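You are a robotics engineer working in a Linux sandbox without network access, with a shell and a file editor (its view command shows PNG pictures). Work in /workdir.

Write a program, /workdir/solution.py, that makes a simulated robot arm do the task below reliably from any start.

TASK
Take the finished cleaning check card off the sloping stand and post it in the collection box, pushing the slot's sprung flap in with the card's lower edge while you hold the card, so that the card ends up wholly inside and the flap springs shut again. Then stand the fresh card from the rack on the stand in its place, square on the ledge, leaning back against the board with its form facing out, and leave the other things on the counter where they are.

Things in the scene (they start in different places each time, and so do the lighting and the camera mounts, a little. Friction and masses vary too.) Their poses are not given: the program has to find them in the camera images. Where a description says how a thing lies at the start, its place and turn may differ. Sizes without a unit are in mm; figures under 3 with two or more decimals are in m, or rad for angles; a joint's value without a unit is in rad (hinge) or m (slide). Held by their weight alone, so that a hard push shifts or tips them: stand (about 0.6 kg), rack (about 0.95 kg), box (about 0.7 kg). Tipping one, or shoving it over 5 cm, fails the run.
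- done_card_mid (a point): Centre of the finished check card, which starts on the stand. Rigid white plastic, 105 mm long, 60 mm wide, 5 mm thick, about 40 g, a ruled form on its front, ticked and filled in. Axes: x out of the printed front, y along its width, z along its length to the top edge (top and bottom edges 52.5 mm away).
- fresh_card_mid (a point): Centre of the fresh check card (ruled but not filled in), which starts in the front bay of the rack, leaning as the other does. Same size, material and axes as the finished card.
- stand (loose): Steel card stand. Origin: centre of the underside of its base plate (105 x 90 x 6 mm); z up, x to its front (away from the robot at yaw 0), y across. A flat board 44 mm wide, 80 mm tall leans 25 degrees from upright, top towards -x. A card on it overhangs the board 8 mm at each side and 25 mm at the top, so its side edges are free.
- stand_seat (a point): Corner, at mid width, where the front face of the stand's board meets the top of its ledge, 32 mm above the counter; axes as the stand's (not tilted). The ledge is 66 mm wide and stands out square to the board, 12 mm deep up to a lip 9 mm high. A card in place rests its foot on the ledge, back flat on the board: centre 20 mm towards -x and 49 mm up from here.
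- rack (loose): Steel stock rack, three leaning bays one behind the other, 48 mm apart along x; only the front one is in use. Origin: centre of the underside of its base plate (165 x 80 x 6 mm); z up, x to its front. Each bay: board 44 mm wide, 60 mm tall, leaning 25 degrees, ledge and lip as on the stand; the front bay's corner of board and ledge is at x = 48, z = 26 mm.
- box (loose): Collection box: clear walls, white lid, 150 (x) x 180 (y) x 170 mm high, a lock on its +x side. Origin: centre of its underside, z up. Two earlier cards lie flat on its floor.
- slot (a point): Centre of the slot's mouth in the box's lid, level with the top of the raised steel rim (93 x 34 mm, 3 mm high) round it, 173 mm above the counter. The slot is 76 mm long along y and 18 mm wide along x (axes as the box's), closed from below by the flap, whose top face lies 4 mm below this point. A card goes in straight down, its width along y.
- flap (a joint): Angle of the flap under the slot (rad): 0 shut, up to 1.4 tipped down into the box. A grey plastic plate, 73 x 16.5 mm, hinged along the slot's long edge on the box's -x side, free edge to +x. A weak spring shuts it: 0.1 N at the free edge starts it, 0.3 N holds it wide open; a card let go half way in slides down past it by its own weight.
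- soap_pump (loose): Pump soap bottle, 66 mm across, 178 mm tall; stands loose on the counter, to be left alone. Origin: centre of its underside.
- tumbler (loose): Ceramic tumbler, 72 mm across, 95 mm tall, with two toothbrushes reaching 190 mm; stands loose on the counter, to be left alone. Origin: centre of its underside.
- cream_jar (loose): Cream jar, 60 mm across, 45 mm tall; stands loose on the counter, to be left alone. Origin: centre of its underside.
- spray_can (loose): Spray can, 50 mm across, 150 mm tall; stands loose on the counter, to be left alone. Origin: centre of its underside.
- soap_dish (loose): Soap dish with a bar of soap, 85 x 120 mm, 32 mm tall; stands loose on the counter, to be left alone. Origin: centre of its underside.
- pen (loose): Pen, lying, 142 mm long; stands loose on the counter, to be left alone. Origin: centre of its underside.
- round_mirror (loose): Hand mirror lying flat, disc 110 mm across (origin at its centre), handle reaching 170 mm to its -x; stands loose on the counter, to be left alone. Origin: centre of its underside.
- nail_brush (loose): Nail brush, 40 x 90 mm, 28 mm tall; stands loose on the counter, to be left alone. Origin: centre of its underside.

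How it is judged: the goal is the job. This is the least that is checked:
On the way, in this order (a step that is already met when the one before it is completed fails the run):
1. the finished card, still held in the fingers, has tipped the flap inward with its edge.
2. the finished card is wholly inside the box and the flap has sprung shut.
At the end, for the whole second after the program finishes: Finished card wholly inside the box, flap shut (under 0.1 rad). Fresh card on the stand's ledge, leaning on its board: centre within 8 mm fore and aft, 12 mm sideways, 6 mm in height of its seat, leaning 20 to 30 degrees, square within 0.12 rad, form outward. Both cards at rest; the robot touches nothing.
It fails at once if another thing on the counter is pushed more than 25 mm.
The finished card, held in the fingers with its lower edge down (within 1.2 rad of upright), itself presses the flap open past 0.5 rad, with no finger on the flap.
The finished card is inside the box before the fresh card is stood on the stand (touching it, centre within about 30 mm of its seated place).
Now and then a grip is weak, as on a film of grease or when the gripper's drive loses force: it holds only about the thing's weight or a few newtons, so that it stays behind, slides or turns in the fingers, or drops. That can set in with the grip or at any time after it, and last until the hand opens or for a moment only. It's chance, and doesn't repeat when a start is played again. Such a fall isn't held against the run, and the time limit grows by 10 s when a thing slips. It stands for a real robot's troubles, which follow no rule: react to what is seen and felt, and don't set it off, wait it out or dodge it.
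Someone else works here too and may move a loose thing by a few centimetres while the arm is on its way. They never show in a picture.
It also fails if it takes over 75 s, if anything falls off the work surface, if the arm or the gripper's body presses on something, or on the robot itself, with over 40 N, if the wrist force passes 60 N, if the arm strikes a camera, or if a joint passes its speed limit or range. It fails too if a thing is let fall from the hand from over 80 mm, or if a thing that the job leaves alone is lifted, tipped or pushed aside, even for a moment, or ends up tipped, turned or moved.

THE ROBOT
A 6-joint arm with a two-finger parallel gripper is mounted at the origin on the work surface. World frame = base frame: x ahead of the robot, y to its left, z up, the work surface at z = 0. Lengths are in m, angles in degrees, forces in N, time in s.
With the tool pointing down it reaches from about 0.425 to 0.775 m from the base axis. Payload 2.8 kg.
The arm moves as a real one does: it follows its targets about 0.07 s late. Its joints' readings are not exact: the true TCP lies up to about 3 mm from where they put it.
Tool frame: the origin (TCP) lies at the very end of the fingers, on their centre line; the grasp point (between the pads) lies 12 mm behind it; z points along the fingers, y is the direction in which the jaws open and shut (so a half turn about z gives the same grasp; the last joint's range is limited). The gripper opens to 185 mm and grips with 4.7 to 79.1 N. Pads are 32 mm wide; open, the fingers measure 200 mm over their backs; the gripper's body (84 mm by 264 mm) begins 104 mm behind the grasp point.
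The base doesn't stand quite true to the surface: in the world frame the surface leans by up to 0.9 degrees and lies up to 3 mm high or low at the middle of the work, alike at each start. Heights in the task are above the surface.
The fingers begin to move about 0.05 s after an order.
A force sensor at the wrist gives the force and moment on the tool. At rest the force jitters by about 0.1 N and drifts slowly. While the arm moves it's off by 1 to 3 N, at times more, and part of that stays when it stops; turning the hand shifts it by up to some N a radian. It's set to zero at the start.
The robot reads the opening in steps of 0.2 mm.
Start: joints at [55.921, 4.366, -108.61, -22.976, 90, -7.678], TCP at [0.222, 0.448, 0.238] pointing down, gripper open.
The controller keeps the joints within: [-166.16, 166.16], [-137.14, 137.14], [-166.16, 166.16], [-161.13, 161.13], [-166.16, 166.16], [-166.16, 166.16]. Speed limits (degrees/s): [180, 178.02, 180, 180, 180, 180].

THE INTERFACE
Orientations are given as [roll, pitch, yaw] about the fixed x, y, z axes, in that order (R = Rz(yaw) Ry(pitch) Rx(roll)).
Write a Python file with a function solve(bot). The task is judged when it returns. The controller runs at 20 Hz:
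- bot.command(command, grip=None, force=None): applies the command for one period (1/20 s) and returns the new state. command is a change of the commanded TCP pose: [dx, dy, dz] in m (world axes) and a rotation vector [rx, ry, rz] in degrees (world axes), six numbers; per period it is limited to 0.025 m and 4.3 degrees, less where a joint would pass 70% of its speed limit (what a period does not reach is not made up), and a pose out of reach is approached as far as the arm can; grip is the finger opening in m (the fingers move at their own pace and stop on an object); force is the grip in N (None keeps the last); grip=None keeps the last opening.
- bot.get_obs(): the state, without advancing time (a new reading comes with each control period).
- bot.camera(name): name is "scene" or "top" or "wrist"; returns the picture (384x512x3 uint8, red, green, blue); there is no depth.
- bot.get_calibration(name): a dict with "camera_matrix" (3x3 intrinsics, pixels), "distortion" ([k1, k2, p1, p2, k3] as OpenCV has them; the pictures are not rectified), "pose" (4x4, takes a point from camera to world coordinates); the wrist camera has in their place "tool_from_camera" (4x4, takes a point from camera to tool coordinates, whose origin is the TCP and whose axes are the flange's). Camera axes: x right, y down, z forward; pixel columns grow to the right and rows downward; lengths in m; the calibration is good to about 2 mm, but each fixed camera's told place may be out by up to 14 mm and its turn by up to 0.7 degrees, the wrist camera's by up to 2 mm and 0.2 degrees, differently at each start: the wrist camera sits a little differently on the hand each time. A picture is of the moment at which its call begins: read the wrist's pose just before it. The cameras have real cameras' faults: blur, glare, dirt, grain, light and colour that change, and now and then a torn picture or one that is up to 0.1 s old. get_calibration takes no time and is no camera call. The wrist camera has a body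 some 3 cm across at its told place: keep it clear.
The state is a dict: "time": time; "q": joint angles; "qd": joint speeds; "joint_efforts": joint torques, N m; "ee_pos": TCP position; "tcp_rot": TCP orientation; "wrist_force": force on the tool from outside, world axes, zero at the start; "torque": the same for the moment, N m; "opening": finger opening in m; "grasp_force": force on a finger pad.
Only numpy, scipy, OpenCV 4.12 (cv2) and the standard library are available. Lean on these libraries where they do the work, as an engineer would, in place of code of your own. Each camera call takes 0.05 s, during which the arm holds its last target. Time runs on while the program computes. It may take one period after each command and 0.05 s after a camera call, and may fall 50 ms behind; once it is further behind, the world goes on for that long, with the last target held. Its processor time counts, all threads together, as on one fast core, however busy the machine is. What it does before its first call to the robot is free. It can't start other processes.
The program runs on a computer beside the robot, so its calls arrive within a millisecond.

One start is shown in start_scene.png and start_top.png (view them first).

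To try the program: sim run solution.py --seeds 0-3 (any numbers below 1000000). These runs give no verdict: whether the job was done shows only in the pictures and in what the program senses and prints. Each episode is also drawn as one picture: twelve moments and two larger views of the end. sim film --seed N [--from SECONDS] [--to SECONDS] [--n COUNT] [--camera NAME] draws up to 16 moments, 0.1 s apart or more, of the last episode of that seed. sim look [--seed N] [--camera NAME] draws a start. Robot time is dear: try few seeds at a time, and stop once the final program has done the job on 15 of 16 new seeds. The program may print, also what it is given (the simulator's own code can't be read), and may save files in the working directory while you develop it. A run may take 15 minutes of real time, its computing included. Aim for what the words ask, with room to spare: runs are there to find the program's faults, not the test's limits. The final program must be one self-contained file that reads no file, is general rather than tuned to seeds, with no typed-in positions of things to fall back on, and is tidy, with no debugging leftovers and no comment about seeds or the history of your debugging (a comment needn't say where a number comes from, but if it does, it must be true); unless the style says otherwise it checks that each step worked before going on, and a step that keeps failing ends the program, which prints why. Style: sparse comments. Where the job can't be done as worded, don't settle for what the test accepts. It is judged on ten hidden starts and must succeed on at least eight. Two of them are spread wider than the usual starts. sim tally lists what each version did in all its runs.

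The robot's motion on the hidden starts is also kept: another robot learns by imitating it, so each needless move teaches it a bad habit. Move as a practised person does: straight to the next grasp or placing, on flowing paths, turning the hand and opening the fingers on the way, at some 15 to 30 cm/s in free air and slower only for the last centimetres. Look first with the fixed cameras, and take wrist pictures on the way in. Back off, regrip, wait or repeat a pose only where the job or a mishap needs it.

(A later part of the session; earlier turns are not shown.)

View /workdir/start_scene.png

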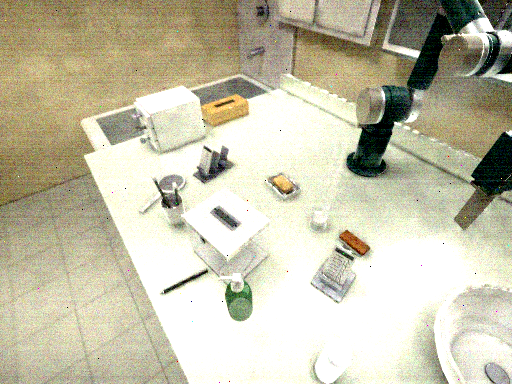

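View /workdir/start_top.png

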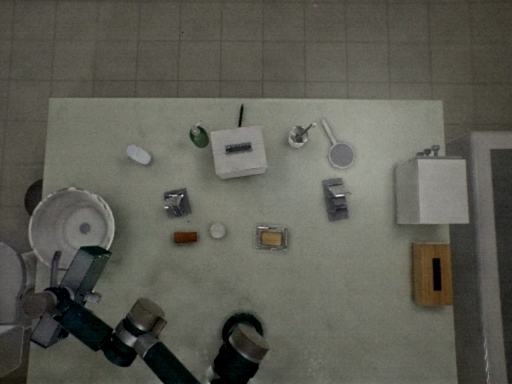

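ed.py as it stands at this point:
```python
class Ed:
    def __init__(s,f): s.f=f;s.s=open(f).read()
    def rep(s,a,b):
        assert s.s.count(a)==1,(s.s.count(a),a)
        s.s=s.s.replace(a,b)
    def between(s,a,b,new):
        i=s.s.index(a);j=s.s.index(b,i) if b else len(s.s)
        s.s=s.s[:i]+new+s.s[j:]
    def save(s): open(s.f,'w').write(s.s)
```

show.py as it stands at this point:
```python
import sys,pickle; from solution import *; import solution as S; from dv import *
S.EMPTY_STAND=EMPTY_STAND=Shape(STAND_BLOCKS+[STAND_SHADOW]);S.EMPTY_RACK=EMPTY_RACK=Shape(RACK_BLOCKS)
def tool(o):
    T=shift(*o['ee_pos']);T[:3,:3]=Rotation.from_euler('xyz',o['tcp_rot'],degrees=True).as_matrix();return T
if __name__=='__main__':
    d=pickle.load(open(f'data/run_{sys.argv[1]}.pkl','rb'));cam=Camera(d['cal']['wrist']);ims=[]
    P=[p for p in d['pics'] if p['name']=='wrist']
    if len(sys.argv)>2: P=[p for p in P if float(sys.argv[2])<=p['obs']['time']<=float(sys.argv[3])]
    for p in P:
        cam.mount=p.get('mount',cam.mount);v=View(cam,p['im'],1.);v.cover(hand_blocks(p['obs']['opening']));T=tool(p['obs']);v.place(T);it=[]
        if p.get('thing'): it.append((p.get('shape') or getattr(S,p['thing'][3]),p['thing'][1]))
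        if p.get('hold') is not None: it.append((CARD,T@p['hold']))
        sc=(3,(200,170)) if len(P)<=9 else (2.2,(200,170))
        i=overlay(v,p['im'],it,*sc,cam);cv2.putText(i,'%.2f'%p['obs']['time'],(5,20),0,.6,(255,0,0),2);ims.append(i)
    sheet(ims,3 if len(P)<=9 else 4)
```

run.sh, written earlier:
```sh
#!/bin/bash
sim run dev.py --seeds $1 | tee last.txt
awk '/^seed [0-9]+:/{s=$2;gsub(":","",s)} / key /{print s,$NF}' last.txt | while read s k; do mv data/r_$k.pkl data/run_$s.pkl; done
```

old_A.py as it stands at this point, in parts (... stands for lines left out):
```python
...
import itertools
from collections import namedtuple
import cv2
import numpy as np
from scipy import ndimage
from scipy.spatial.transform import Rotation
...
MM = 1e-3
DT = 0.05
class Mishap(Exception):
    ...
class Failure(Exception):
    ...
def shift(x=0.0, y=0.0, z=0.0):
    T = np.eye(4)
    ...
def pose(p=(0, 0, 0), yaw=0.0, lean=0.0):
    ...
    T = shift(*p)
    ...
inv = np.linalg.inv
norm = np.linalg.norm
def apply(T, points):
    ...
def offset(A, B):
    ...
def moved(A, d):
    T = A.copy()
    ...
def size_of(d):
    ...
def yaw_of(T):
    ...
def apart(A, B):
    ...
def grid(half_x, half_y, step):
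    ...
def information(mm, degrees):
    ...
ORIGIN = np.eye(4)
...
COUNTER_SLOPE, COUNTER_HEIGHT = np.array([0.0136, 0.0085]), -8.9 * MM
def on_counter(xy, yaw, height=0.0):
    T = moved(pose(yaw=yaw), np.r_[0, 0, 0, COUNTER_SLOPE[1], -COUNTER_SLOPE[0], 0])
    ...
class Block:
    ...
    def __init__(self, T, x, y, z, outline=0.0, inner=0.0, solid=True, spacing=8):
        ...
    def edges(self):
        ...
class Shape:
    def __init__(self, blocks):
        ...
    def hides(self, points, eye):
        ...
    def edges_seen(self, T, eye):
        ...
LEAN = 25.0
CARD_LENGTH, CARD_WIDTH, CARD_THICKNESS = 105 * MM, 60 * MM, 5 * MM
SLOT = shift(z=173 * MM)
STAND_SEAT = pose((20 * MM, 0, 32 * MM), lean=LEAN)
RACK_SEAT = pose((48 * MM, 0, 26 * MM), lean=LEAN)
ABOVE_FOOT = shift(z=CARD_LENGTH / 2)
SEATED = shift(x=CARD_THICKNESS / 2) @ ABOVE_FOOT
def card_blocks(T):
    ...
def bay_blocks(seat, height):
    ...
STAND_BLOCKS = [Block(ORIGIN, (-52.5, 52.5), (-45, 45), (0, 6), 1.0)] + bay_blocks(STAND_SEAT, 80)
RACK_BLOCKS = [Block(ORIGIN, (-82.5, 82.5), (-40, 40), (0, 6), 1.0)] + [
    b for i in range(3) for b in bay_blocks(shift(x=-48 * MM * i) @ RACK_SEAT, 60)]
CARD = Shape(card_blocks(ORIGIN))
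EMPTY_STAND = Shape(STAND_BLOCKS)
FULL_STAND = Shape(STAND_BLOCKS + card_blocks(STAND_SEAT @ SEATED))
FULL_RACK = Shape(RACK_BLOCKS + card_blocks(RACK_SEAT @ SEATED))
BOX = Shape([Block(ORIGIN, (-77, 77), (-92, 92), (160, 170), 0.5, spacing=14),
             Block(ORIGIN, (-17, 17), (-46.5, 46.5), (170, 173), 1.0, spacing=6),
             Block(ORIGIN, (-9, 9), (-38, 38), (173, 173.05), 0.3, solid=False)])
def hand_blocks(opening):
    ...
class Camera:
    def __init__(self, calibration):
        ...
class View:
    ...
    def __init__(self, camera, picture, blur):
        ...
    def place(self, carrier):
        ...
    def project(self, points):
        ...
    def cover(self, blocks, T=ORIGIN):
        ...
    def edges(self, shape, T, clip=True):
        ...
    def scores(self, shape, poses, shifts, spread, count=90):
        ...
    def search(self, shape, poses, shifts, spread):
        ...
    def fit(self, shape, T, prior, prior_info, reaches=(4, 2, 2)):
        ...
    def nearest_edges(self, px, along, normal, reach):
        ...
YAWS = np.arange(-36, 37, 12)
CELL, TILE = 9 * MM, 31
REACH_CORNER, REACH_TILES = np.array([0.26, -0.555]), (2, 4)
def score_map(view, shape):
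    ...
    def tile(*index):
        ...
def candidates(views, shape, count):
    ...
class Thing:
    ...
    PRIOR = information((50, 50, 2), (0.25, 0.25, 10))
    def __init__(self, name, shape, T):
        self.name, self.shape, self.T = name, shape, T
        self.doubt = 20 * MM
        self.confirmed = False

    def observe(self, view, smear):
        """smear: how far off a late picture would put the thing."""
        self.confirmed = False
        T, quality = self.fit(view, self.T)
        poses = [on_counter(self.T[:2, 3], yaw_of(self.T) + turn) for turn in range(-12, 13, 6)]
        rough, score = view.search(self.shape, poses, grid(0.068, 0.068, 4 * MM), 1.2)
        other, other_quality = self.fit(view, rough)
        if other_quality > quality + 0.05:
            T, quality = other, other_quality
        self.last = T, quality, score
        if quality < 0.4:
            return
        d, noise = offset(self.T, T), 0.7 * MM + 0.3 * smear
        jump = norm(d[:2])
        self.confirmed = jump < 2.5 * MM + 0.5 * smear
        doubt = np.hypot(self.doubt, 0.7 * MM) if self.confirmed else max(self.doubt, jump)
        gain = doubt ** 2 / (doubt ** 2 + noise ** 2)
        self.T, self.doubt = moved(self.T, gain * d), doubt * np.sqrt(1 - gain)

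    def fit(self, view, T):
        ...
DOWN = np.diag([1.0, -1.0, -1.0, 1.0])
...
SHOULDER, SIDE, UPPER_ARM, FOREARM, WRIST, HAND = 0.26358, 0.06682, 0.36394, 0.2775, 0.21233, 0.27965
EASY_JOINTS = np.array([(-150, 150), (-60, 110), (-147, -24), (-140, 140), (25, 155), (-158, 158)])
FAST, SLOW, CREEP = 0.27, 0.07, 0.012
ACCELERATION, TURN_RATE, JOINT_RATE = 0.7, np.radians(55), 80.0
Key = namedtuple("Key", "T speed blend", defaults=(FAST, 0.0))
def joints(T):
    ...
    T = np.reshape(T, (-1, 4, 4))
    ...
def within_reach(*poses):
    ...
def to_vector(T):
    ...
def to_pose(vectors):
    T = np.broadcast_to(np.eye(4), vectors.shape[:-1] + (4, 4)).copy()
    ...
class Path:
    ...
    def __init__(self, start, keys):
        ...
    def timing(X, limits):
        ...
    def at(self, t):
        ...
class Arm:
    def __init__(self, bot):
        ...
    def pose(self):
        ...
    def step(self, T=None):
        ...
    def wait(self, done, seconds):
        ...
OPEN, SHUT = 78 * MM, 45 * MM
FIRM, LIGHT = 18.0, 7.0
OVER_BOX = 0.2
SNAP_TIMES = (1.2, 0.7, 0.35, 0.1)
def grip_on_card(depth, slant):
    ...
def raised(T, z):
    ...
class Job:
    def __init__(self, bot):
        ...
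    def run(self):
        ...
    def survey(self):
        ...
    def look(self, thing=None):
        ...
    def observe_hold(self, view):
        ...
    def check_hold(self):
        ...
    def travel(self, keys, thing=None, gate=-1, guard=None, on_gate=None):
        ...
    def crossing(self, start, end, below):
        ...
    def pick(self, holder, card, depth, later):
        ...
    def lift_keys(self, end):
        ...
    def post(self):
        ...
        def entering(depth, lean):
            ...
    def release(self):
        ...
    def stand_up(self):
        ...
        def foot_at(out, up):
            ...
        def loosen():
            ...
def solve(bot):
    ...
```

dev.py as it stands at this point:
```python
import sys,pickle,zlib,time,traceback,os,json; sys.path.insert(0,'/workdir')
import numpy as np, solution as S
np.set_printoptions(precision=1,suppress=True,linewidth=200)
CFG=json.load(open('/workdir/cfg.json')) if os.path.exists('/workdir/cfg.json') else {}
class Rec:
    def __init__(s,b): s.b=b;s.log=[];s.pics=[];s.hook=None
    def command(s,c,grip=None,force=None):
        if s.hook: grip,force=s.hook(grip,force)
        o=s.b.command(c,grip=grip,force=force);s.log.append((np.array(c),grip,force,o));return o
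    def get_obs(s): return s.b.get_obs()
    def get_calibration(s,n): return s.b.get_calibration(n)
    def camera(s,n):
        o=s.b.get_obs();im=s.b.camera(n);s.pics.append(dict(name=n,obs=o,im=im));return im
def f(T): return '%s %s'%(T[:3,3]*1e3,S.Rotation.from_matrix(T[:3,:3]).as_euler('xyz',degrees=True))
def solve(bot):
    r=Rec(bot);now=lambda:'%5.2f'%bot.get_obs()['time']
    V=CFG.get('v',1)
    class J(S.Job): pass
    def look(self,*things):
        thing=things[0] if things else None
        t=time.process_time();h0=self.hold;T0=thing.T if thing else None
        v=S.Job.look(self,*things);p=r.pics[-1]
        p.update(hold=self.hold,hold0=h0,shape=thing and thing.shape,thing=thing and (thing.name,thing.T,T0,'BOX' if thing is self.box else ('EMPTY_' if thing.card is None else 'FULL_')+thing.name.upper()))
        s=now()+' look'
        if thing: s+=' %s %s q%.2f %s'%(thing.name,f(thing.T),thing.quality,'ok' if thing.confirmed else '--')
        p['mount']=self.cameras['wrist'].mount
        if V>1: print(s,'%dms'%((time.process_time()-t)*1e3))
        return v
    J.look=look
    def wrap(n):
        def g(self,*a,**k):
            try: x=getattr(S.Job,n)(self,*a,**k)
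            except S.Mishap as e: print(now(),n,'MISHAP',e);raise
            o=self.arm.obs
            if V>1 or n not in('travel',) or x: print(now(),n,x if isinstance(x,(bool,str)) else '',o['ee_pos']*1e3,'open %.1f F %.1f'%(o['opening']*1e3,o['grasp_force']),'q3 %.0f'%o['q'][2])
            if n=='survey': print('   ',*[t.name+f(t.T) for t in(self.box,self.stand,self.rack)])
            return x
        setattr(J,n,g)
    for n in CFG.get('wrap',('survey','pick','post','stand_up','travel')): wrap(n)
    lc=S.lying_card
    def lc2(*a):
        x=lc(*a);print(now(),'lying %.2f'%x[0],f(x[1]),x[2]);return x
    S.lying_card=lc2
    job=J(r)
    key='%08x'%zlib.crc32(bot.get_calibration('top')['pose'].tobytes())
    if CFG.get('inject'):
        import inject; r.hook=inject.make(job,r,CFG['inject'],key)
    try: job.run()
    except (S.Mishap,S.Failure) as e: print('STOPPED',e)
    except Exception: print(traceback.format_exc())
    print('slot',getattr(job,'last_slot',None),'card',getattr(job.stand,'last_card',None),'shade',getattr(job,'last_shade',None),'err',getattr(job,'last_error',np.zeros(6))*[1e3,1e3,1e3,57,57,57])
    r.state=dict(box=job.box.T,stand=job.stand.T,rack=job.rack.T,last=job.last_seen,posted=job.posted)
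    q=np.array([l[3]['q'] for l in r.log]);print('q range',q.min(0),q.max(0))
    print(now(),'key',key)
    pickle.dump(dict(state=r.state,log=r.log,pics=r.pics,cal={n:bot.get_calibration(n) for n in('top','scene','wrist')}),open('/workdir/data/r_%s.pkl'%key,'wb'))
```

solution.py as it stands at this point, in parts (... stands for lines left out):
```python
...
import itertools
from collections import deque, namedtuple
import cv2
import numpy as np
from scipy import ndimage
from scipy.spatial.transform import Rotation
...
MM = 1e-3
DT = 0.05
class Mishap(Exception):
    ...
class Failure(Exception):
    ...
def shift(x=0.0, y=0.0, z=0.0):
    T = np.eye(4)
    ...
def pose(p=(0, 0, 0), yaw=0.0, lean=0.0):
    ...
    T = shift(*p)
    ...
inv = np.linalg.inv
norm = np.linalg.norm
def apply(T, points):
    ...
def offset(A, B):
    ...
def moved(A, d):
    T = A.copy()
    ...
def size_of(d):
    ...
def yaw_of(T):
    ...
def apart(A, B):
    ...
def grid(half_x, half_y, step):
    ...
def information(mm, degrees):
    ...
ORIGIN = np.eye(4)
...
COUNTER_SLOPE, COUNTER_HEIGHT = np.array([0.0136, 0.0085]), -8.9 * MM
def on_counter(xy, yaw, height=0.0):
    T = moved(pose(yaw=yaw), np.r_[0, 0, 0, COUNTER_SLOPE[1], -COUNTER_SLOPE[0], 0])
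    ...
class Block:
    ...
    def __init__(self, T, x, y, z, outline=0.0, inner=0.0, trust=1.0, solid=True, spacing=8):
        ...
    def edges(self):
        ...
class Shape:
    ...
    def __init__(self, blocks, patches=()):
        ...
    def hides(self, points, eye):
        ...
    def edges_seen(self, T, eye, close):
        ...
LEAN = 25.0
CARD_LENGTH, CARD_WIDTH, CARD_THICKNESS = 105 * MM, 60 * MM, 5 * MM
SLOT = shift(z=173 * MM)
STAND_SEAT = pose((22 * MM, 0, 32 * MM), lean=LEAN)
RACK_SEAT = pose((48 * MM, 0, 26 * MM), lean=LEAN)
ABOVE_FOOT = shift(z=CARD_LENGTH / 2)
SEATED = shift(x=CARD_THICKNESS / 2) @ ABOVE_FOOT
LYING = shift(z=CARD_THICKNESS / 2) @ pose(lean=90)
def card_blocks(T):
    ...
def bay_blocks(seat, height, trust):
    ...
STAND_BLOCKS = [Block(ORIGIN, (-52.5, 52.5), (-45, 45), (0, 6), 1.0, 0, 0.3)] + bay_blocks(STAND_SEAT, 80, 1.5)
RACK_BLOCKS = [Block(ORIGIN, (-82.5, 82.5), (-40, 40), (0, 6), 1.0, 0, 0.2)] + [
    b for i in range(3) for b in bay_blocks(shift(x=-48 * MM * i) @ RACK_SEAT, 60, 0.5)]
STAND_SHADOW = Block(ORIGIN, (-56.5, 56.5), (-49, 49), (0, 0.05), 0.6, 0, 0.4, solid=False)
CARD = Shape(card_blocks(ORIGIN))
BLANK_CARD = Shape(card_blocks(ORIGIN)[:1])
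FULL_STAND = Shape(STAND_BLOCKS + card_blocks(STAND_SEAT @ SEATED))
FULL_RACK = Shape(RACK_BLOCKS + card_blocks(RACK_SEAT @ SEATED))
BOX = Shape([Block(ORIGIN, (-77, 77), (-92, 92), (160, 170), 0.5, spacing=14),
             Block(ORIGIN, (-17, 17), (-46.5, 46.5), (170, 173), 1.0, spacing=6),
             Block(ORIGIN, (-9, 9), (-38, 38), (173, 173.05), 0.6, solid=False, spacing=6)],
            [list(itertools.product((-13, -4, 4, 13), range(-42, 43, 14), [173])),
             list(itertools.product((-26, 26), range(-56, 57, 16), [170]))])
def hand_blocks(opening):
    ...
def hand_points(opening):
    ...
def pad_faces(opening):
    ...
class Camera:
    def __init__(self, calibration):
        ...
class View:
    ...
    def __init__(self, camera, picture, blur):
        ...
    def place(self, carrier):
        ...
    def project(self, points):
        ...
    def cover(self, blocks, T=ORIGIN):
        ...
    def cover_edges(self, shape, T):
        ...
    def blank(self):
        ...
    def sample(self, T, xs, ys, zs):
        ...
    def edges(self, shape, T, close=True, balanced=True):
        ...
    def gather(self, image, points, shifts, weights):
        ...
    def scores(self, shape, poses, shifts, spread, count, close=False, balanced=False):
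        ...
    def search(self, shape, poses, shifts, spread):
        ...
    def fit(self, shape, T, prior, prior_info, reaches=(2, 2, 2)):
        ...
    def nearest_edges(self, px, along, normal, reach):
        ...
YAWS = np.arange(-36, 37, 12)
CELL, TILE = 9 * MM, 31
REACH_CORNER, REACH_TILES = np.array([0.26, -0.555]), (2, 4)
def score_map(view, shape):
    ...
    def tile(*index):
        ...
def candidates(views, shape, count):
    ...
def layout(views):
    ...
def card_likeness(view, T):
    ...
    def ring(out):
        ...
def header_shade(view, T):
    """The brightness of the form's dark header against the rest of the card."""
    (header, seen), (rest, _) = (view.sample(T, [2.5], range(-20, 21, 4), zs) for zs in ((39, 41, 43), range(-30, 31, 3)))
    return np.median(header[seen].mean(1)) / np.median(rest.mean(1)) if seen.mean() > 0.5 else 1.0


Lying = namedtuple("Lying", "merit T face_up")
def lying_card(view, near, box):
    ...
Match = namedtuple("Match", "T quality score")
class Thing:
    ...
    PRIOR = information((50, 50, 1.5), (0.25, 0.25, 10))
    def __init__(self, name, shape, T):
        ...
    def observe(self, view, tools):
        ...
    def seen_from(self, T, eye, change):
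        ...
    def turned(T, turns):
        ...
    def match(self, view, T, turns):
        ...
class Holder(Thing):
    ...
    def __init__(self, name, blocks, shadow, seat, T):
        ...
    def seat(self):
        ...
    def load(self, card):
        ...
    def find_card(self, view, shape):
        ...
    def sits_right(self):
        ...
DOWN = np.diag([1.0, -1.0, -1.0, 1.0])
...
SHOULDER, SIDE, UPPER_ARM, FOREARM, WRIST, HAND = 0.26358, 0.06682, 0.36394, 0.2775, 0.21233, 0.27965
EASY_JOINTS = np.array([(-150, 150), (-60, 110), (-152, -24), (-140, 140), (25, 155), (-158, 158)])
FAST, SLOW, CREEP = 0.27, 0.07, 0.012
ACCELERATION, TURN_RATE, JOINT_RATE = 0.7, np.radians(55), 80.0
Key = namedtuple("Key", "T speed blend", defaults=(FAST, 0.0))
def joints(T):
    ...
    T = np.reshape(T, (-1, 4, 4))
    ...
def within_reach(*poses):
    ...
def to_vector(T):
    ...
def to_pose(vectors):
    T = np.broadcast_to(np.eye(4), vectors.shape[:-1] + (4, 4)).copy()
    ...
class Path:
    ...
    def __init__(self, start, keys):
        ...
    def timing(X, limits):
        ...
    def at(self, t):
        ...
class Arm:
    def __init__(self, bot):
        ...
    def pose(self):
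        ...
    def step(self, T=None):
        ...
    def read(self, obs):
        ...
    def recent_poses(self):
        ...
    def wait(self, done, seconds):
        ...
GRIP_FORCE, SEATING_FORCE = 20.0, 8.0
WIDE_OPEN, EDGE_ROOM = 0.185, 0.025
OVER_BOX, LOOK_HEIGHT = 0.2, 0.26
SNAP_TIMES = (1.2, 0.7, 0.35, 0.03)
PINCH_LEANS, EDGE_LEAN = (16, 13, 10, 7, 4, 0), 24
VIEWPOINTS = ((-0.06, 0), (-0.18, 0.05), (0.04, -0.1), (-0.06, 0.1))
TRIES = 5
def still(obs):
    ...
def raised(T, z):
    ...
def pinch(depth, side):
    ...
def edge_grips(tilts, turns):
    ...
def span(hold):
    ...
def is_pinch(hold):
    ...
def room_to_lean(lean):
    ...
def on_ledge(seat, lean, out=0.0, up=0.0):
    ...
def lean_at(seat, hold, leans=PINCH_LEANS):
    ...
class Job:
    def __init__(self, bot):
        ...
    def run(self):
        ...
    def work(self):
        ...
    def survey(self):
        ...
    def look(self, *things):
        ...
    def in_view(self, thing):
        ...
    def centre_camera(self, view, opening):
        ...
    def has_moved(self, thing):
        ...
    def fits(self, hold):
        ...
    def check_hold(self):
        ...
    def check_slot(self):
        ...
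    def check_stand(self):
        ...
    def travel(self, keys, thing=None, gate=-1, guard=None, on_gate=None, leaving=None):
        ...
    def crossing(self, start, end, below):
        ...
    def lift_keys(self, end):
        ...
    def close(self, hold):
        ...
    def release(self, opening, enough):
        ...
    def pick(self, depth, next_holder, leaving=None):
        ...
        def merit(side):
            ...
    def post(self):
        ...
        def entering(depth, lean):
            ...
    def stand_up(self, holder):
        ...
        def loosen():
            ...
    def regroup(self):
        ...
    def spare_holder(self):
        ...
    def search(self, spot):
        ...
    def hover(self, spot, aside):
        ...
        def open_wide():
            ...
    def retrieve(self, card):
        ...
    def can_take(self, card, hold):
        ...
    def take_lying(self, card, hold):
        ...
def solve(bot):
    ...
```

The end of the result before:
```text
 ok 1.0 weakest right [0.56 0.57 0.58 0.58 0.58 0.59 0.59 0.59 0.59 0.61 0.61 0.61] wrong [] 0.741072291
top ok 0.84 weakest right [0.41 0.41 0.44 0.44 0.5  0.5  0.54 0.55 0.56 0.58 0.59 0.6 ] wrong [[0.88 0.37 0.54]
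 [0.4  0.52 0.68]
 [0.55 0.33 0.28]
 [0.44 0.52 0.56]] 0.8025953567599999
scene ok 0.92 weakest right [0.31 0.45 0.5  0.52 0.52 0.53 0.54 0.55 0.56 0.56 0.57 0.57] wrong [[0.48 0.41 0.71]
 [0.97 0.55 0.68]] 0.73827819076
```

```bash
cd /workdir && awk 'length>118{print FILENAME":"FNR": "length}' solution.py; sed -n '465,535p' solution.py; echo ......; sed -n '/^# -* the job/,$p' solution.py
```

```text
solution.py:426: 122
solution.py:920: 125
    def __init__(self, name, shape, T):
        self.name, self.shape, self.T = name, shape, T
        self.doubt, self.confirmed = 20 * MM, False

    def observe(self, view, tools):
        """tools: the tool's pose now and in the two periods before, as the picture may be late."""
        rough, _ = view.search(self.shape, self.turned(self.T, range(-15, 16, 5)), grid(0.068, 0.068, 4 * MM), 1.2)
        here, anywhere = self.match(view, self.T, (-2, 0, 2)), self.match(view, rough, (-4, -2, 0, 2, 4))
        # The further a match is from where the thing was thought to be, the better it has to be.
        merit, best = max(((m.quality + m.score - 2 * apart(m.T, self.T), m) for m in (here, anywhere)),
                          key=lambda pair: pair[0])
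        self.quality, self.confirmed = best.quality, False
        if merit < 0.82:
            return
        options = [self.seen_from(best.T, view.eye, tool @ inv(tools[0])) for tool in tools]
        smear = apart(*options[:2])
        age = int(np.argmin([apart(T, self.T) + age * self.doubt for age, T in enumerate(options)]))
        jump, noise = apart(options[age], self.T), 0.7 * MM + 0.4 * smear
        self.confirmed = jump < 6 * MM and smear < 3 * MM
        doubt = max(np.hypot(self.doubt, MM), jump)
        gain = doubt ** 2 / (doubt ** 2 + noise ** 2)
        self.T, self.doubt = moved(self.T, gain * offset(self.T, options[age])), doubt * np.sqrt(1 - gain)

    def seen_from(self, T, eye, change):
        """Where a match puts the thing if the camera was displaced by change."""
        centre = apply(T, self.shape.centre)
        eye, seen = apply(change, np.array([eye, centre]))
        level = eye + (seen - eye) * (centre[2] - eye[2]) / (seen[2] - eye[2])
        return shift(*level) @ pose(yaw=yaw_of(change @ T) - yaw_of(T)) @ shift(*-centre) @ T

    @staticmethod
    def turned(T, turns):
        return [on_counter(T[:2, 3], yaw_of(T) + turn) for turn in turns]

    def match(self, view, T, turns):
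        T, score = view.search(self.shape, self.turned(T, turns), grid(10 * MM, 10 * MM, 1.25 * MM), 0)
        return Match(*view.fit(self.shape, T, T, self.PRIOR), score)


class Holder(Thing):
    """The stand or the rack. card is the pose, in the seat's frame, of the card that leans on it."""

    def __init__(self, name, blocks, shadow, seat, T):
        super().__init__(name, None, T)
        self.blocks, self.shadow, self.local_seat = blocks, shadow, seat
        self.load(SEATED)

    @property
    def seat(self):
        return self.T @ self.local_seat

    def load(self, card):
        self.card = card
        self.shape = Shape(self.blocks + (self.shadow if card is None else card_blocks(self.local_seat @ card)))

    def find_card(self, view, shape):
        poses = [self.seat @ shift(x=more * 1.4 * MM) @ pose(lean=more) @ SEATED for more in (0, 2, 4)]
        T, score = view.search(shape, poses, grid(5 * MM, 22 * MM, MM) @ self.T[:3, :3].T, 0)
        T, quality = view.fit(shape, T, T, information((3, 5, 1), (1, 2, 3)))
        found = quality + score > 1.3
        if found:
            self.load(inv(self.seat) @ T)
        return found

    def sits_right(self):
        return (np.abs(offset(SEATED, self.card)) < (7 * MM, 11 * MM, 6 * MM, 0.1, 0.085, 0.11)).all()


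# ---------------------------------------------------------------- arm

DOWN = np.diag([1.0, -1.0, -1.0, 1.0])
......
# ---------------------------------------------------------------- the job

GRIP_FORCE, SEATING_FORCE = 20.0, 8.0
WIDE_OPEN, EDGE_ROOM = 0.185, 0.025
OVER_BOX, LOOK_HEIGHT = 0.2, 0.26
SNAP_TIMES = (1.2, 0.7, 0.35, 0.03)
PINCH_LEANS, EDGE_LEAN = (16, 13, 10, 7, 4, 0), 24
VIEWPOINTS = ((-0.06, 0), (-0.18, 0.05), (0.04, -0.1), (-0.06, 0.1))
TRIES = 5


def still(obs):
    return norm(obs["qd"]) < 2


def raised(T, z):
    return shift(z=max(z - T[2, 3], 0)) @ T


def pinch(depth, side):
    """The card's pose in the tool's frame when its top lies depth deep between the pads."""
    return inv(pose((0, 0, CARD_LENGTH / 2 - depth), yaw=side) @ DOWN)


def edge_grips(tilts, turns):
    """Card poses in the tool's frame for grips on two edges; at turn 0 the hand tilts to the card's top."""
    return [inv(pose(yaw=turn, lean=tilt) @ pose((np.sign(tilt) * 16 * MM, 0, 0), yaw=side) @ DOWN) @ LYING
            for tilt, turn, side in itertools.product(tilts, turns, (0, 180))]


def span(hold):
    """The card's size between the jaws."""
    return np.abs(hold[1, :3]) @ (CARD_THICKNESS, CARD_WIDTH, CARD_LENGTH)


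def is_pinch(hold):
    return span(hold) < 2 * CARD_THICKNESS


def room_to_lean(lean):
    """The opening in which a card may lean on its board while the hand leans less."""
    return 2 * (CARD_LENGTH * np.sin(np.radians(abs(LEAN - lean))) + 12 * MM)


def on_ledge(seat, lean, out=0.0, up=0.0):
    """A card with its foot near a seat's corner."""
    return seat @ shift(CARD_THICKNESS / 2 + out, 0, up) @ pose(lean=lean - LEAN) @ ABOVE_FOOT


def lean_at(seat, hold, leans=PINCH_LEANS):
    """The first of the leans at which the arm can hold a card at a seat, or None."""
    for lean in leans:
        tool = on_ledge(seat, lean) @ inv(hold)
        if within_reach(tool, tool @ shift(z=-0.07), shift(z=0.16) @ tool):
            return lean
    return None


class Job:
    def __init__(self, bot):
        self.bot, self.arm = bot, Arm(bot)
        self.cameras = {name: Camera(bot.get_calibration(name)) for name in ("top", "scene", "wrist")}
        self.box = self.stand = self.rack = None
        self.pad_views = 0
        self.posted = False
        # The card being dealt with leans on holder, or is in the hand at hold (tool frame).
        self.holder = self.hold = None
        self.backwards, self.last_seen = False, None

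    def run(self):
        self.survey()
        for attempt in range(TRIES):
            try:
                if attempt:
                    self.regroup()
                return self.work()
            except Mishap as mishap:
                print(f"Mishap: {mishap}")
        raise Failure("too many mishaps")

    def work(self):
        leaving = None
        if not self.posted:
            if self.hold is None:
                self.pick(13 * MM, self.rack)
            self.post()
            leaving = self.check_slot
        if self.holder is self.rack or not self.stand.sits_right():
            self.pick(18 * MM, self.stand, leaving)
            self.stand_up(self.stand)
        self.check_stand()

    def survey(self):
        tries = []
        while len(tries) < 4 and not any(weakest > 0.46 for weakest, _ in tries):
            found = layout([View(self.cameras[name], self.bot.camera(name), 0.75) for name in ("top", "scene")])
            tries.append((min(score for score, _ in found), [T for _, T in found]))
        weakest, (box, stand, rack) = max(tries, key=lambda t: t[0])
        if weakest < 0.25:
            raise Failure("the box, the stand and the rack were not all found")
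        self.box = Thing("box", BOX, box)
        self.stand = Holder("stand", STAND_BLOCKS, [STAND_SHADOW], STAND_SEAT, stand)
        self.rack = Holder("rack", RACK_BLOCKS, [], RACK_SEAT, rack)
        self.holder = self.stand

    # Looking

    def look(self, *things):
        tools, opening = self.arm.recent_poses(), self.arm.obs["opening"]
        view = View(self.cameras["wrist"], self.bot.camera("wrist"), 1.0)
        if self.hold is None and self.pad_views < 4:
            self.centre_camera(view, opening)
        view.cover(hand_blocks(opening))
        if self.hold is not None:
            view.cover(CARD.solids, self.hold)
        view.place(tools[0])
        for thing in things:
            thing.observe(view, tools)
        return view

    def in_view(self, thing):
        camera = self.cameras["wrist"]
        u, v, w = camera.K @ apply(inv(self.arm.target @ camera.mount) @ thing.T, thing.shape.centre)
        return 40 < u / w < 470 and 30 < v / w < 255

    def centre_camera(self, view, opening):
        """Correct the wrist camera's sideways place by where it sees the pads."""
        prior = information((1, 3, 1), (0.05, 0.05, 0.05))
        T, quality = view.fit(pad_faces(opening), ORIGIN, ORIGIN, prior, (5, 3, 2))
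        if quality > 0.45:
            self.pad_views += 1
            view.camera.mount = shift(y=-T[1, 3] / self.pad_views) @ view.camera.mount
            view.place(ORIGIN)

    def has_moved(self, thing):
        before = thing.T
        self.look(thing)
        return apart(before, thing.T) > 6 * MM

    def fits(self, hold):
        return abs(self.arm.obs["opening"] - span(hold)) < 3 * MM

    def check_hold(self):
        if self.hold is not None:
            self.last_seen = self.arm.pose @ self.hold
            if not self.fits(self.hold):
                self.hold = None
                raise Mishap("the card slipped out of the fingers")

    def check_slot(self):
        """The shut flap fills the slot with grey; a card in it or on it would be as white as the lid."""
        view, slot = self.look(self.box), self.box.T @ SLOT
        flap, lid = (max(np.median(view.sample(slot, [x], range(-10, 31, 2), [0])[0].mean(1)) for x in xs)
                     for xs in (range(-5, 6, 2), (-25, -22, 22, 25)))
        if flap > 0.93 * lid:
            self.posted, self.holder = False, None
            raise Mishap("the flap does not look shut")

    def check_stand(self):
        for _ in range(3):
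            if self.stand.find_card(self.look(self.stand), CARD) and self.stand.sits_right():
                return
            self.arm.step()
        raise Mishap("the fresh card does not sit right on the stand")

    # Moving

    def travel(self, keys, thing=None, gate=-1, guard=None, on_gate=None, leaving=None):
        """Follow the keys, bending the way as the pictures correct the place of the thing it leads to.

        The key numbered gate is passed only once that place is confirmed. guard is a key's number
        and a force: beyond that key the force stops the hand, and the result says so.
        """
        arm, path = self.arm, Path(self.arm.target, keys)
        t_gate = path.key_times[gate]
        t_guard = path.key_times[guard[0]] if guard else np.inf
        snaps, planned = [], None
        if thing:
            t_clear = min(path.key_times[1] if self.hold is not None else 0.8, t_gate - 0.5)
            snaps, planned = [t_gate - s for s in SNAP_TIMES if t_gate - s > t_clear - 0.3], thing.T
        t, rate, waited, passed, forces = -DT, 1.0, 0, False, []
        bent, bending = np.zeros(6), np.zeros(6)
        while t < path.duration or size_of(bending) > 0.2 * MM:
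            T = path.at(max(t, t_gate))
            wanted = offset(T, thing.T @ inv(planned) @ T) if thing else np.zeros(6)
            bending += 0.3 * (wanted - bent) - 0.8 * bending
            bending /= max(1, size_of(bending) / (6 * MM))
            bent += bending
            known = not thing or thing.confirmed or (waited > 15 and thing.doubt < 2.5 * MM)
            ready = passed or (known and size_of(wanted - bent) < 3 * MM)
            rate = min(rate + 0.34, 1.0 if ready or snaps else max(t_gate + 0.1 - t, 0) / 0.15)
            t += rate * DT
            snap = bool(snaps) and t >= snaps[0]
            if snap:
                snaps = snaps[1:]
                snap = not snaps or self.in_view(thing)
            elif not (snaps or ready):
                waited += 1
                if waited > 40:
                    raise Mishap(f"the {thing.name} was not seen where expected")
                snap = waited % 3 == 2 and not thing.confirmed
            glance = leaving is not None and t > 0.35
            # The arm holds its target during a picture, so lead by half a period before it.
            arm.step(moved(path.at(t + 0.5 * rate * DT * (snap or glance)), bent))
            self.check_hold()
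            forces.append(arm.obs["wrist_force"])
            if passed and t >= t_guard and norm(forces[-1] - np.median(forces[-12:], axis=0)) > guard[1]:
                arm.step(shift(z=0.5 * MM) @ arm.pose)
                return True
            if glance:
                leaving()
                leaving = None
            elif snap:
                self.look(thing)
            elif ready and not (passed or snaps) and t >= t_gate:
                passed = True
                if on_gate:
                    on_gate()
            t += rate * DT * (snap or glance)
        return False

    def crossing(self, start, end, below):
        """Keys for the way between two poses over the things; below: how far the load hangs."""
        box = self.box.T
        ends = apply(inv(box), np.array([start[:3, 3], end[:3, 3]]))
        gaps = norm(np.maximum(np.abs(ends[:, :2]) - (0.077, 0.092), 0), axis=1)
        height = box[2, 3] + OVER_BOX + below if apart(start, end) > 0.05 else max(start[2, 3], end[2, 3])
        keys = [Key(raised(T, height), FAST, np.clip(gap, 0.05, 0.15)) for T, gap in zip((start, end), gaps)]
        return keys[1:] if start[2, 3] > height - 0.01 else keys

    def lift_keys(self, end):
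        start = self.arm.target
        along = (start @ self.hold)[:3, 2]
        clear = shift(*(0.6 * along * (along[2] > 0.7) + (0, 0, 0.4)) * 14 * MM) @ start
        below = max(T[2, 3] - apply(T @ self.hold, CARD.solids[0].corners)[:, 2].min() for T in (start, end))
        return [Key(clear, 0.055, 0.004)] + self.crossing(clear, end, below)

    def close(self, hold):
        arm, width = self.arm, span(hold)
        arm.grip, self.last_seen = max(width - 15 * MM, 0), arm.pose @ hold
        arm.wait(lambda obs: obs["opening"] < width + MM, 1.0)
        arm.wait(lambda obs: obs["grasp_force"] > 0.6 * arm.force, 0.15)
        if not self.fits(hold):
            raise Mishap("the fingers did not close on the card")
        self.hold = hold

    def release(self, opening, enough):
        self.hold, self.arm.grip = None, opening
        if not self.arm.wait(lambda obs: obs["opening"] > enough, 1.0):
            raise Failure("the fingers do not open")

    # The steps

    def pick(self, depth, next_holder, leaving=None):
        """Pinch the card's free top; the closing fingers draw it off the board."""
        arm, holder = self.arm, self.holder
        turn = 180 if self.backwards and self.posted else 0
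        self.last_seen = holder.seat @ holder.card

        def merit(side):
            reached = [lean_at(h.seat, pinch(depth, s)) is not None for h, s in ((holder, side), (next_holder, side + turn))]
            return reached, -abs(np.degrees(to_vector(arm.target)[5]) - side)

        side = max((90, -90), key=merit)
        lean = lean_at(holder.seat, pinch(depth, side))
        if lean is None:
            raise Failure(f"the card on the {holder.name} is out of reach")
        depth = max(depth, CARD_LENGTH * (1 - np.cos(np.radians(LEAN - lean))) + 9 * MM)
        goal = on_ledge(holder.seat @ shift(y=holder.card[1, 3]), lean, out=0.5 * MM) @ inv(pinch(depth, side))
        gate, near = (goal @ shift(z=-depth - gap) for gap in (12 * MM, 45 * MM))
        keys = self.crossing(arm.target, near, 0.015) + [Key(near, FAST, 0.015), Key(gate, 0.11), Key(goal, SLOW)]
        arm.grip, arm.force = room_to_lean(lean), GRIP_FORCE
        if self.travel(keys, holder, gate=-2, guard=(-2, 8.0), leaving=leaving):
            raise Mishap("the fingers met something on the way to the card")
        self.close(pinch(depth, side + turn))
        self.hold[2, 3] += (inv(arm.pose) @ arm.target)[2, 3]
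        self.holder, self.backwards = None, False
        holder.load(None)

    def post(self):
        """Push the card in up to the fingertips, so that it has as little as possible left to fall."""
        arm, slot = self.arm, self.box.T @ SLOT
        foot = self.hold @ inv(ABOVE_FOOT)

        def entering(depth, lean):
            return slot @ pose(lean=lean) @ shift(z=-depth) @ inv(foot)

        lean = next((a for a in range(0, 31, 2) if within_reach(shift(z=0.04) @ entering(0, a))), None)
        if lean is None:
            raise Failure("the slot is out of reach")
        depth = foot[2, 3] - 2 * MM
        last_lean = next((a for a in range(0, lean, 2) if within_reach(entering(depth, a))), lean)
        depth -= 10 * MM * np.sin(np.radians(last_lean))
        gate = shift(z=12 * MM) @ entering(0, lean)
        keys = self.lift_keys(shift(z=36 * MM) @ gate) + [
            Key(shift(z=10 * MM) @ gate), Key(gate, 0.06), Key(entering(8 * MM, lean), 0.05),
            Key(entering(depth - 2.5 * MM, last_lean), 0.15), Key(entering(depth, last_lean), CREEP)]
        stopped = self.travel(keys, self.box, gate=-4, guard=(-4, 7.0))
        if stopped and (inv(self.box.T @ SLOT) @ arm.pose @ foot)[2, 3] > -CARD_LENGTH / 2:
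            raise Mishap("the card stuck in the slot")
        self.release(0.05, 0.012)
        self.posted, self.holder = True, self.rack

    def stand_up(self, holder):
        """Lower the card's foot until it is felt on the ledge, then let it lean back."""
        arm, pinched = self.arm, is_pinch(self.hold)
        lean = lean_at(holder.seat, self.hold, PINCH_LEANS if pinched else [EDGE_LEAN])
        if lean is None:
            raise Failure(f"the {holder.name} is out of reach")
        play, opening = (0, room_to_lean(lean)) if pinched else (2.5, CARD_WIDTH + EDGE_ROOM)
        near, gate, low, goal = (on_ledge(holder.seat, lean, (out + play) * MM, up * MM) @ inv(self.hold)
                                 for out, up in ((8, 62), (3, 26), (1, 6), (0, -4)))
        keys = self.lift_keys(near) + [Key(near, FAST, 0.015), Key(gate, 0.11), Key(low, 0.06), Key(goal, 0.02)]

        def loosen():
            arm.force = SEATING_FORCE if pinched else GRIP_FORCE

        touched = self.travel(keys, holder, gate=-3, guard=(-3, 4.0), on_gate=loosen)
        foot = inv(holder.seat) @ arm.pose @ self.hold @ inv(ABOVE_FOOT)
        if (not touched or foot[2, 3] > 5 * MM) and self.has_moved(holder):
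            raise Mishap(f"the {holder.name} is not where it was")
        self.release(opening, opening - 15 * MM)
        self.holder = holder
        holder.load(SEATED)
        self.travel([Key(arm.target @ shift(z=-0.06), 0.2)])

    # Mishaps

    def regroup(self):
        """Bring the card back to a holder, unless the only trouble was that the box had moved."""
        if self.hold is not None:
            self.arm.force = GRIP_FORCE
            above = raised(self.arm.target, OVER_BOX + CARD_LENGTH)
            self.travel([Key(above, 0.15, 0.02), Key(above @ shift(x=-0.06), 0.15)])
            self.arm.wait(still, 0.5)
            if not self.posted and is_pinch(self.hold) and self.has_moved(self.box):
                return
        else:
            lying = self.search(self.last_seen)
            if lying is None:
                return
            self.retrieve(lying)
        self.stand_up(self.spare_holder())

    def spare_holder(self):
        return self.rack if self.posted and self.backwards else self.stand

    def search(self, spot):
        """Find the card that was last seen at spot; gives its pose if it lies flat."""
        holders = [h for h in [self.stand, self.rack][:1 + self.posted] if apart(h.T, spot) < 0.15]
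        foot = (inv(self.box.T @ SLOT) @ spot @ inv(ABOVE_FOOT))[:3, 3]
        at_slot = not self.posted and norm(foot[:2]) < 0.03
        best, self.holder = Lying(0.3, None, True), None
        for aside in VIEWPOINTS[:1 if at_slot and foot[2] < -5 * MM else None]:
            second_look = best.T is not None
            self.hover(*((best.T, VIEWPOINTS[0]) if second_look else (spot, aside)))
            view = self.look(*(h for h in holders if h.card is not None), *filter(self.in_view, [self.box]))
            for holder in holders:
                if holder.find_card(view, BLANK_CARD if self.backwards else CARD):
                    self.holder = holder
                    return None
            best = max(best, lying_card(view, spot, self.box.T), key=lambda found: found.merit)
            if second_look or best.merit > 0.7:
                break
        for holder in holders:
            holder.load(None)
        if best.T is not None:
            # A card that fell on its face most likely has its top where its front pointed.
            self.backwards = not best.face_up
            flip = self.backwards and best.T[:3, 2] @ (spot[:3, 0] + spot[:3, 2]) < 0
            return best.T @ DOWN if flip else best.T
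        if not at_slot:
            raise Failure("the card was not found again")
        self.check_slot()
        print("The finished card is nowhere in sight and is taken to have dropped into the box.")
        self.posted, self.holder = True, self.rack
        return None

    def hover(self, spot, aside):
        arm = self.arm
        over = pose((*spot[:2, 3], LOOK_HEIGHT), yaw=np.degrees(to_vector(arm.target)[5])) @ DOWN @ shift(*aside)
        over[:2, 3] *= np.clip(apart(over, ORIGIN), 0.42, 0.72) / apart(over, ORIGIN)

        def open_wide():
            arm.grip = WIDE_OPEN

        self.travel([Key(raised(arm.target, LOOK_HEIGHT), FAST, 0.05), Key(over)], gate=0, on_gate=open_wide)
        arm.wait(still, 0.5)

    def retrieve(self, card):
        """Take a lying card so that it can be stood up, by way of the slot's rim if it lies awkwardly."""
        seat = self.spare_holder().seat
        steep = [hold for hold in edge_grips((40, 50, 60), [0]) if lean_at(seat, hold, [EDGE_LEAN]) is not None]
        if not any(self.can_take(card, hold) for hold in steep):
            rests = [self.box.T @ SLOT @ pose(yaw=yaw) @ LYING for yaw in (90, -90, 135, -135, 45, -45)]
            rests = [rest for rest in rests if any(self.can_take(rest, hold) for hold in steep)]
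            ways = ((rest, hold) for hold in edge_grips((0, 20, -20, 35, -35), (0, 90)) if self.can_take(card, hold)
                    for rest in rests if self.can_take(rest, hold))
            rest, hold = next(ways, (None, None))
            if rest is None:
                raise Failure("the fallen card lies where the hand cannot take it")
            self.take_lying(card, hold)
            near, goal = (shift(z=up * MM) @ rest @ inv(self.hold) for up in (25, 3))
            self.travel(self.lift_keys(near) + [Key(goal, 0.04)])
            self.release(span(hold) + EDGE_ROOM, span(hold) + 10 * MM)
            card = rest
        self.take_lying(card, next(hold for hold in steep if self.can_take(card, hold)))

    def can_take(self, card, hold):
        """Whether the arm reaches this grip with its hand and wrist clear of counter, box, stand and rack."""
        tool = card @ inv(hold)
        if not within_reach(tool, raised(tool, OVER_BOX + 0.05)):
            return False
        q = np.radians(joints(tool)[0])
        pitch, wrist = q[1] - q[2] + q[3] - np.pi / 2, apply(tool, np.array([0, 0, -HAND]))
        link = WRIST * np.array([np.cos(pitch) * np.cos(q[0]), np.cos(pitch) * np.sin(q[0]), -np.sin(pitch)])
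        under_wrist = np.linspace(wrist, wrist - link, 6) - (0, 0, 0.07)
        points = np.vstack([apply(tool, hand_points(span(hold) + EDGE_ROOM)), under_wrist])
        bounds = ((self.box, (85, 100, 166)), (self.stand, (58, 50, 90)), (self.rack, (88, 45, 125)))
        return under_wrist[:, 2].min() > 0.04 and not any(
            (np.abs(apply(inv(thing.T), points)) < np.multiply(size, MM)).all(1).any() for thing, size in bounds)

    def take_lying(self, card, hold):
        """Feel for what the card lies on, back off a hair and grip its edges."""
        arm = self.arm
        near, gate, low, goal = (shift(z=up * MM) @ card @ inv(hold) for up in (40, 15, 3, -7))
        arm.grip, arm.force = span(hold) + EDGE_ROOM, GRIP_FORCE
        keys = self.crossing(arm.target, near, 0.015) + [Key(gate, 0.12), Key(low, 0.03), Key(goal, 0.007)]
        touched = self.travel(keys, gate=-3, guard=(-3, 4.0))
        self.close(hold if touched else inv(goal) @ card)


def solve(bot):
    try:
        Job(bot).run()
    except Failure as reason:
        print(f"Stopped: {reason}")
```

```bash
cd /workdir && cat > e14.py <<'E'
from ed import Ed
e=Ed('solution.py')
e.rep("self.posted, self.holder = False, None\n            raise Mishap(\"the flap","self.posted, self.holder, self.last_seen = False, None, slot\n            raise Mishap(\"the flap")
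e.rep("self.quality, self.confirmed = best.quality, False","self.confirmed = False")
e.rep('''    (header, seen), (rest, _) = (view.sample(T, [2.5], range(-20, 21, 4), zs) for zs in ((39, 41, 43), range(-30, 31, 3)))
''','''    header, seen = view.sample(T, [2.5], range(-20, 21, 4), (39, 41, 43))
    rest, _ = view.sample(T, [2.5], range(-20, 21, 4), range(-30, 31, 3))
''')
e.rep('''            reached = [lean_at(h.seat, pinch(depth, s)) is not None for h, s in ((holder, side), (next_holder, side + turn))]
            return reached, -abs(''','''            here, there = lean_at(holder.seat, pinch(depth, side)), lean_at(next_holder.seat, pinch(depth, side + turn))
            return here is not None, there is not None, -abs(''')
e.save()
d=Ed('dev.py');d.rep("f(thing.T),thing.quality,","f(thing.T),thing.doubt*1e3,");d.rep(" q%.2f %s'"," d%.1f %s'");d.save()
E
python3 e14.py; cat > fake2.py <<'E'
from show import *
import collections,multiprocessing as mp
np.set_printoptions(precision=0,suppress=True,linewidth=200)
d=pickle.load(open('data/run_22.pkl','rb'))
class Bot:
    def __init__(s,T): s.T=T;s.t=0;s.op=.185;s.Q=[];s.Ts=[];s.job=None;s.clear=1
    def get_calibration(s,n): return d['cal'][n]
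    def get_obs(s): return dict(time=s.t,ee_pos=s.T[:3,3].copy(),tcp_rot=Rotation.from_matrix(s.T[:3,:3]).as_euler('xyz',degrees=True),opening=s.op,grasp_force=70,wrist_force=np.zeros(3),qd=np.zeros(6))
    def command(s,c,grip=None,force=None):
        s.T=moved(s.T,np.r_[c[:3],np.radians(c[3:])]);s.t+=.05;s.op=max(grip,.005);s.Q.append(joints(s.T)[0]);s.Ts.append(s.T)
        j=s.job;P=apply(s.T,hand_points(s.op))
        if j.hold is not None: P=np.vstack([P,apply(s.T@j.hold,CARD.solids[0].corners)])
        P=apply(inv(j.box.T),P)
        if apart(s.T,j.box.T)>.06: s.clear=min(s.clear,norm(np.maximum(np.abs(P)-(.077,.092,.173),0),axis=1).min())
        return s.get_obs()
def one(n):
    rng=np.random.default_rng(n);sg=rng.choice([-1,1])
    while 1:
        b=np.array([rng.uniform(.40,.70),rng.uniform(-.15,.15)]);s=np.array([rng.uniform(.32,.70),sg*rng.uniform(.12,.48)]);r=np.array([rng.uniform(.32,.70),-sg*rng.uniform(.12,.48)])
        if all(.425<norm(x)<.775 for x in(b,s,r)) and abs(s[1]-b[1])>.19 and abs(r[1]-b[1])>.19: break
    Y=rng.uniform(-28,28,3)
    bot=Bot(tool(d['pics'][0]['obs']));j=bot.job=Job(bot)
    j.box=Thing('box',BOX,on_counter(b,Y[0]));j.stand=Holder('stand',STAND_BLOCKS,[],STAND_SEAT,on_counter(s,Y[1]));j.rack=Holder('rack',RACK_BLOCKS,[],RACK_SEAT,on_counter(r,Y[2]));j.holder=j.stand
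    for t in(j.box,j.stand,j.rack): t.confirmed=True
    j.look=lambda *a:None;j.check_slot=j.check_stand=lambda:None
    try: j.work();err=''
    except Failure as e: err=str(e)
    Q=np.array(bot.Q+[joints(bot.T)[0]])
    return err,Q.min(0),Q.max(0),bot.t,bot.clear,np.r_[b*1e3,s*1e3,r*1e3,Y]
if __name__=='__main__':
    R=mp.Pool(4).map(one,range(300));print(collections.Counter(r[0] for r in R))
    for r in R:
        if r[0] or r[1][2]<-157 or r[2][2]>-15 or r[4]<.012 or max(-r[1][5],r[2][5])>161 or r[1][3]<-150: print(r[0],r[1],r[2],'%.0f s clear %.0f'%(r[3],r[4]*1e3),r[5])
    print(np.min([r[1] for r in R],0),np.max([r[2] for r in R],0),max(r[3] for r in R),np.sort([r[4]*1e3 for r in R])[:20])
E
python3 fake2.py
```

```text
Counter({'': 300})
[ -70.  -49. -152. -103.   74. -160.] [ 58.  53. -53.   2. 107. 154.] 18.200000000000124 [18. 22. 22. 23. 23. 23. 23. 23. 23. 24. 24. 24. 24. 24. 25. 25. 25. 25. 25. 25.]
```

```bash
cd /workdir && echo '{"inject":{"salt":3,"fresh":false,"range":[0.6,3.0]},"v":0,"wrap":["pick","stand_up","post","take_lying","hover"]}' > cfg.json; ./run.sh 25-28
```

```text
seed 25: ran (45.31 s, 2.36 s of it while the program computed)
  peaks (forces smoothed over 0.04 s; joint_speed as a share of its limit): {'wrist_N': 17.7, 'joint_speed': 0.49}
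  printed:
     5.33 pick  [ 443.5 -427.1  115.3] open 4.9 F 20.0 q3 -111
    INJECT done 1.62 after 5.33
     7.38 post MISHAP the card slipped out of the fingers
    Mishap: the card slipped out of the fingers
     8.22 hover  [ 452.8 -203.   259.9] open 58.2 F 0.0 q3 -106
     9.28 lying 1.28 [ 477.3 -309.2   -4.1] [-156.3  -88.2  -97.1] True
    12.18 take_lying  [ 478.1 -308.5   -4.7] open 59.7 F 20.1 q3 -114
    Mishap: the card slipped out of the fingers
    14.78 hover  [ 467.9 -199.5  260.5] open 93.3 F 0.0 q3 -104
    15.81 lying 0.93 [ 534.5 -279.6   -4.1] [-168.1  -87.8  -84.3] False
    18.41 take_lying  [ 535.  -278.2   -3.4] open 59.7 F 20.3 q3 -106
    23.91 take_lying  [454.4   3.6 176.7] open 59.3 F 24.1 q3 -119
    28.21 stand_up  [ 485.4 -418.5  129.8] open 85.1 F 0.0 q3 -62
    31.61 pick  [ 449.7 -421.3  115.7] open 4.9 F 20.0 q3 -112
    35.91 post  [461.9 -12.9 173.4] open 16.5 F 0.0 q3 -125
    38.36 pick  [443.9 168.6 110.2] open 4.9 F 20.0 q3 -148
    43.96 stand_up  [ 437.3 -425.9  170.3] open 56.8 F 0.0 q3 -109
    slot None card None shade None err [0. 0. 0. 0. 0. 0.]
    q range [ -58.6  -33.7 -148.4 -100.7   71.6 -155.8] [ 55.9  44.9 -59.5  14.  126.3  -7.7]
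    44.01 key 4dfdecab
seed 26: ran (41.24 s, 1.84 s of it while the program computed)
  peaks (forces smoothed over 0.04 s; joint_speed as a share of its limit): {'wrist_N': 25.93, 'joint_speed': 0.55}
  printed:
     3.39 pick  [483.7 405.5 123. ] open 4.9 F 20.0 q3 -109
    INJECT done 1.25 after 3.39
     5.09 post MISHAP the card slipped out of the fingers
    Mishap: the card slipped out of the fingers
     5.84 hover  [546.6 159.3 261.5] open 29.9 F 0.0 q3 -92
     6.89 lying 0.99 [629.2 276.1   0.3] [ 140.3  -89.7 -123.5] False
     9.94 take_lying  [629.9 276.7   2. ] open 59.7 F 20.1 q3 -87
    18.74 take_lying  [636.3 -38.3 179. ] open 59.3 F 21.5 q3 -71
    23.59 stand_up  [528.8 406.2 135.2] open 85.1 F 0.0 q3 -50
    26.99 pick  [487.7 413.4 123.3] open 4.9 F 20.0 q3 -108
    31.59 post  [647.2 -61.2 175.7] open 16.5 F 0.0 q3 -87
    34.19 pick  [ 494.8 -215.3  106.8] open 4.9 F 20.0 q3 -134
    39.89 stand_up  [474.9 414.4 177.9] open 56.8 F 0.0 q3 -106
    slot None card None shade None err [0. 0. 0. 0. 0. 0.]
    q range [ -37.4   -7.7 -134.5  -86.2   77.2 -125.7] [ 55.9  51.9 -47.5  15.5 125.4 138. ]
    39.94 key 40b45b36
seed 27: ran (25.76 s, 4.11 s of it while the program computed)
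  peaks (forces smoothed over 0.04 s; joint_speed as a share of its limit): {'wrist_N': 7.75, 'joint_speed': 0.41}; upsets: ['box was moved 32 mm at 7.4 s']
  printed:
     4.89 pick  [ 461.7 -271.1  117.5] open 4.9 F 20.0 q3 -134
    INJECT done 2.06 after 4.89
     7.39 post MISHAP the card slipped out of the fingers
    Mishap: the card slipped out of the fingers
     8.14 hover  [597.  -23.4 260.5] open 29.9 F 0.0 q3 -86
     8.96 lying 0.20 [504.8 -57.2 175.1] [ 133.6  -89.2 -133.4] False
     9.96 hover  [ 635.2 -147.3  260.4] open 184.6 F 0.0 q3 -74
    10.87 lying 0.14 [618.4 -22.9 174.7] [-126.9  -89.1 -148.4] False
    12.37 hover  [507.5  86.7 261.1] open 184.6 F 0.0 q3 -103
    13.18 lying 0.12 [548.   81.9 174.5] [-118.3  -89.3 -157.9] False
    14.57 hover  [697.1 -31.9 260. ] open 184.6 F 0.0 q3 -61
    15.86 lying 0.16 [637.1  56.3 175.4] [-158.2  -89.4 -117.8] False
    The finished card is nowhere in sight and is taken to have dropped into the box.
    19.01 pick  [540.6 305.5 112.1] open 4.9 F 20.0 q3 -115
    24.41 stand_up  [ 448.3 -265.5  171.3] open 56.8 F 0.0 q3 -133
    slot None card None shade None err [0. 0. 0. 0. 0. 0.]
    q range [ -43.6  -24.2 -142.2  -84.2   80.8 -123.6] [ 55.9  34.4 -60.6  -4.9 100.2  -7.7]
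    24.46 key 32bd82a7
seed 28: ran (16.72 s, 4.08 s of it while the program computed)
  peaks (forces smoothed over 0.04 s; joint_speed as a share of its limit): {'wrist_N': 4.64, 'joint_speed': 0.4}
  printed:
     5.05 pick  [ 607.3 -219.9  119. ] open 4.9 F 20.0 q3 -109
    INJECT done 1.71 after 5.05
     7.20 post MISHAP the card slipped out of the fingers
    Mishap: the card slipped out of the fingers
     7.95 hover  [ 498.7 -102.7  260.9] open 29.9 F 0.0 q3 -104
     8.84 lying 0.20 [441.  -58.2 173.1] [ 120.1  -88.7 -121.3] False
     9.84 hover  [ 517.  -231.3  260.5] open 184.6 F 0.0 q3 -93
    10.78 lying 0.21 [ 613.4 -242.9   -0.3] [ 158.2  -89.2 -144.6] False
    12.28 hover  [428.1  19.3 261.8] open 184.6 F 0.0 q3 -116
    13.07 lying 0.32 [341.6 -69.5   2.1] [-20.2 -88.9 109.7] False
    14.27 hover  [ 389.7 -151.1  259.3] open 184.6 F 0.0 q3 -117
    15.43 lying 0.22 [461.5 -42.9 174.9] [-121.2  -88.6 -162.9] False
    STOPPED the fallen card lies where the hand cannot take it
    slot None card None shade None err [0. 0. 0. 0. 0. 0.]
    q range [ -31.3  -11.8 -133.1  -65.6   88.6 -132.3] [ 55.9  34.  -92.9 -12.1 101.8  -7.7]
    15.43 key 05fb7bc0
seed 25 drawn, picture: /workdir/pics/film_61_25.png
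seed 26 drawn, picture: /workdir/pics/film_61_26.png
seed 27 drawn, picture: /workdir/pics/film_61_27.png
seed 28 drawn, picture: /workdir/pics/film_61_28.png
4 run
```

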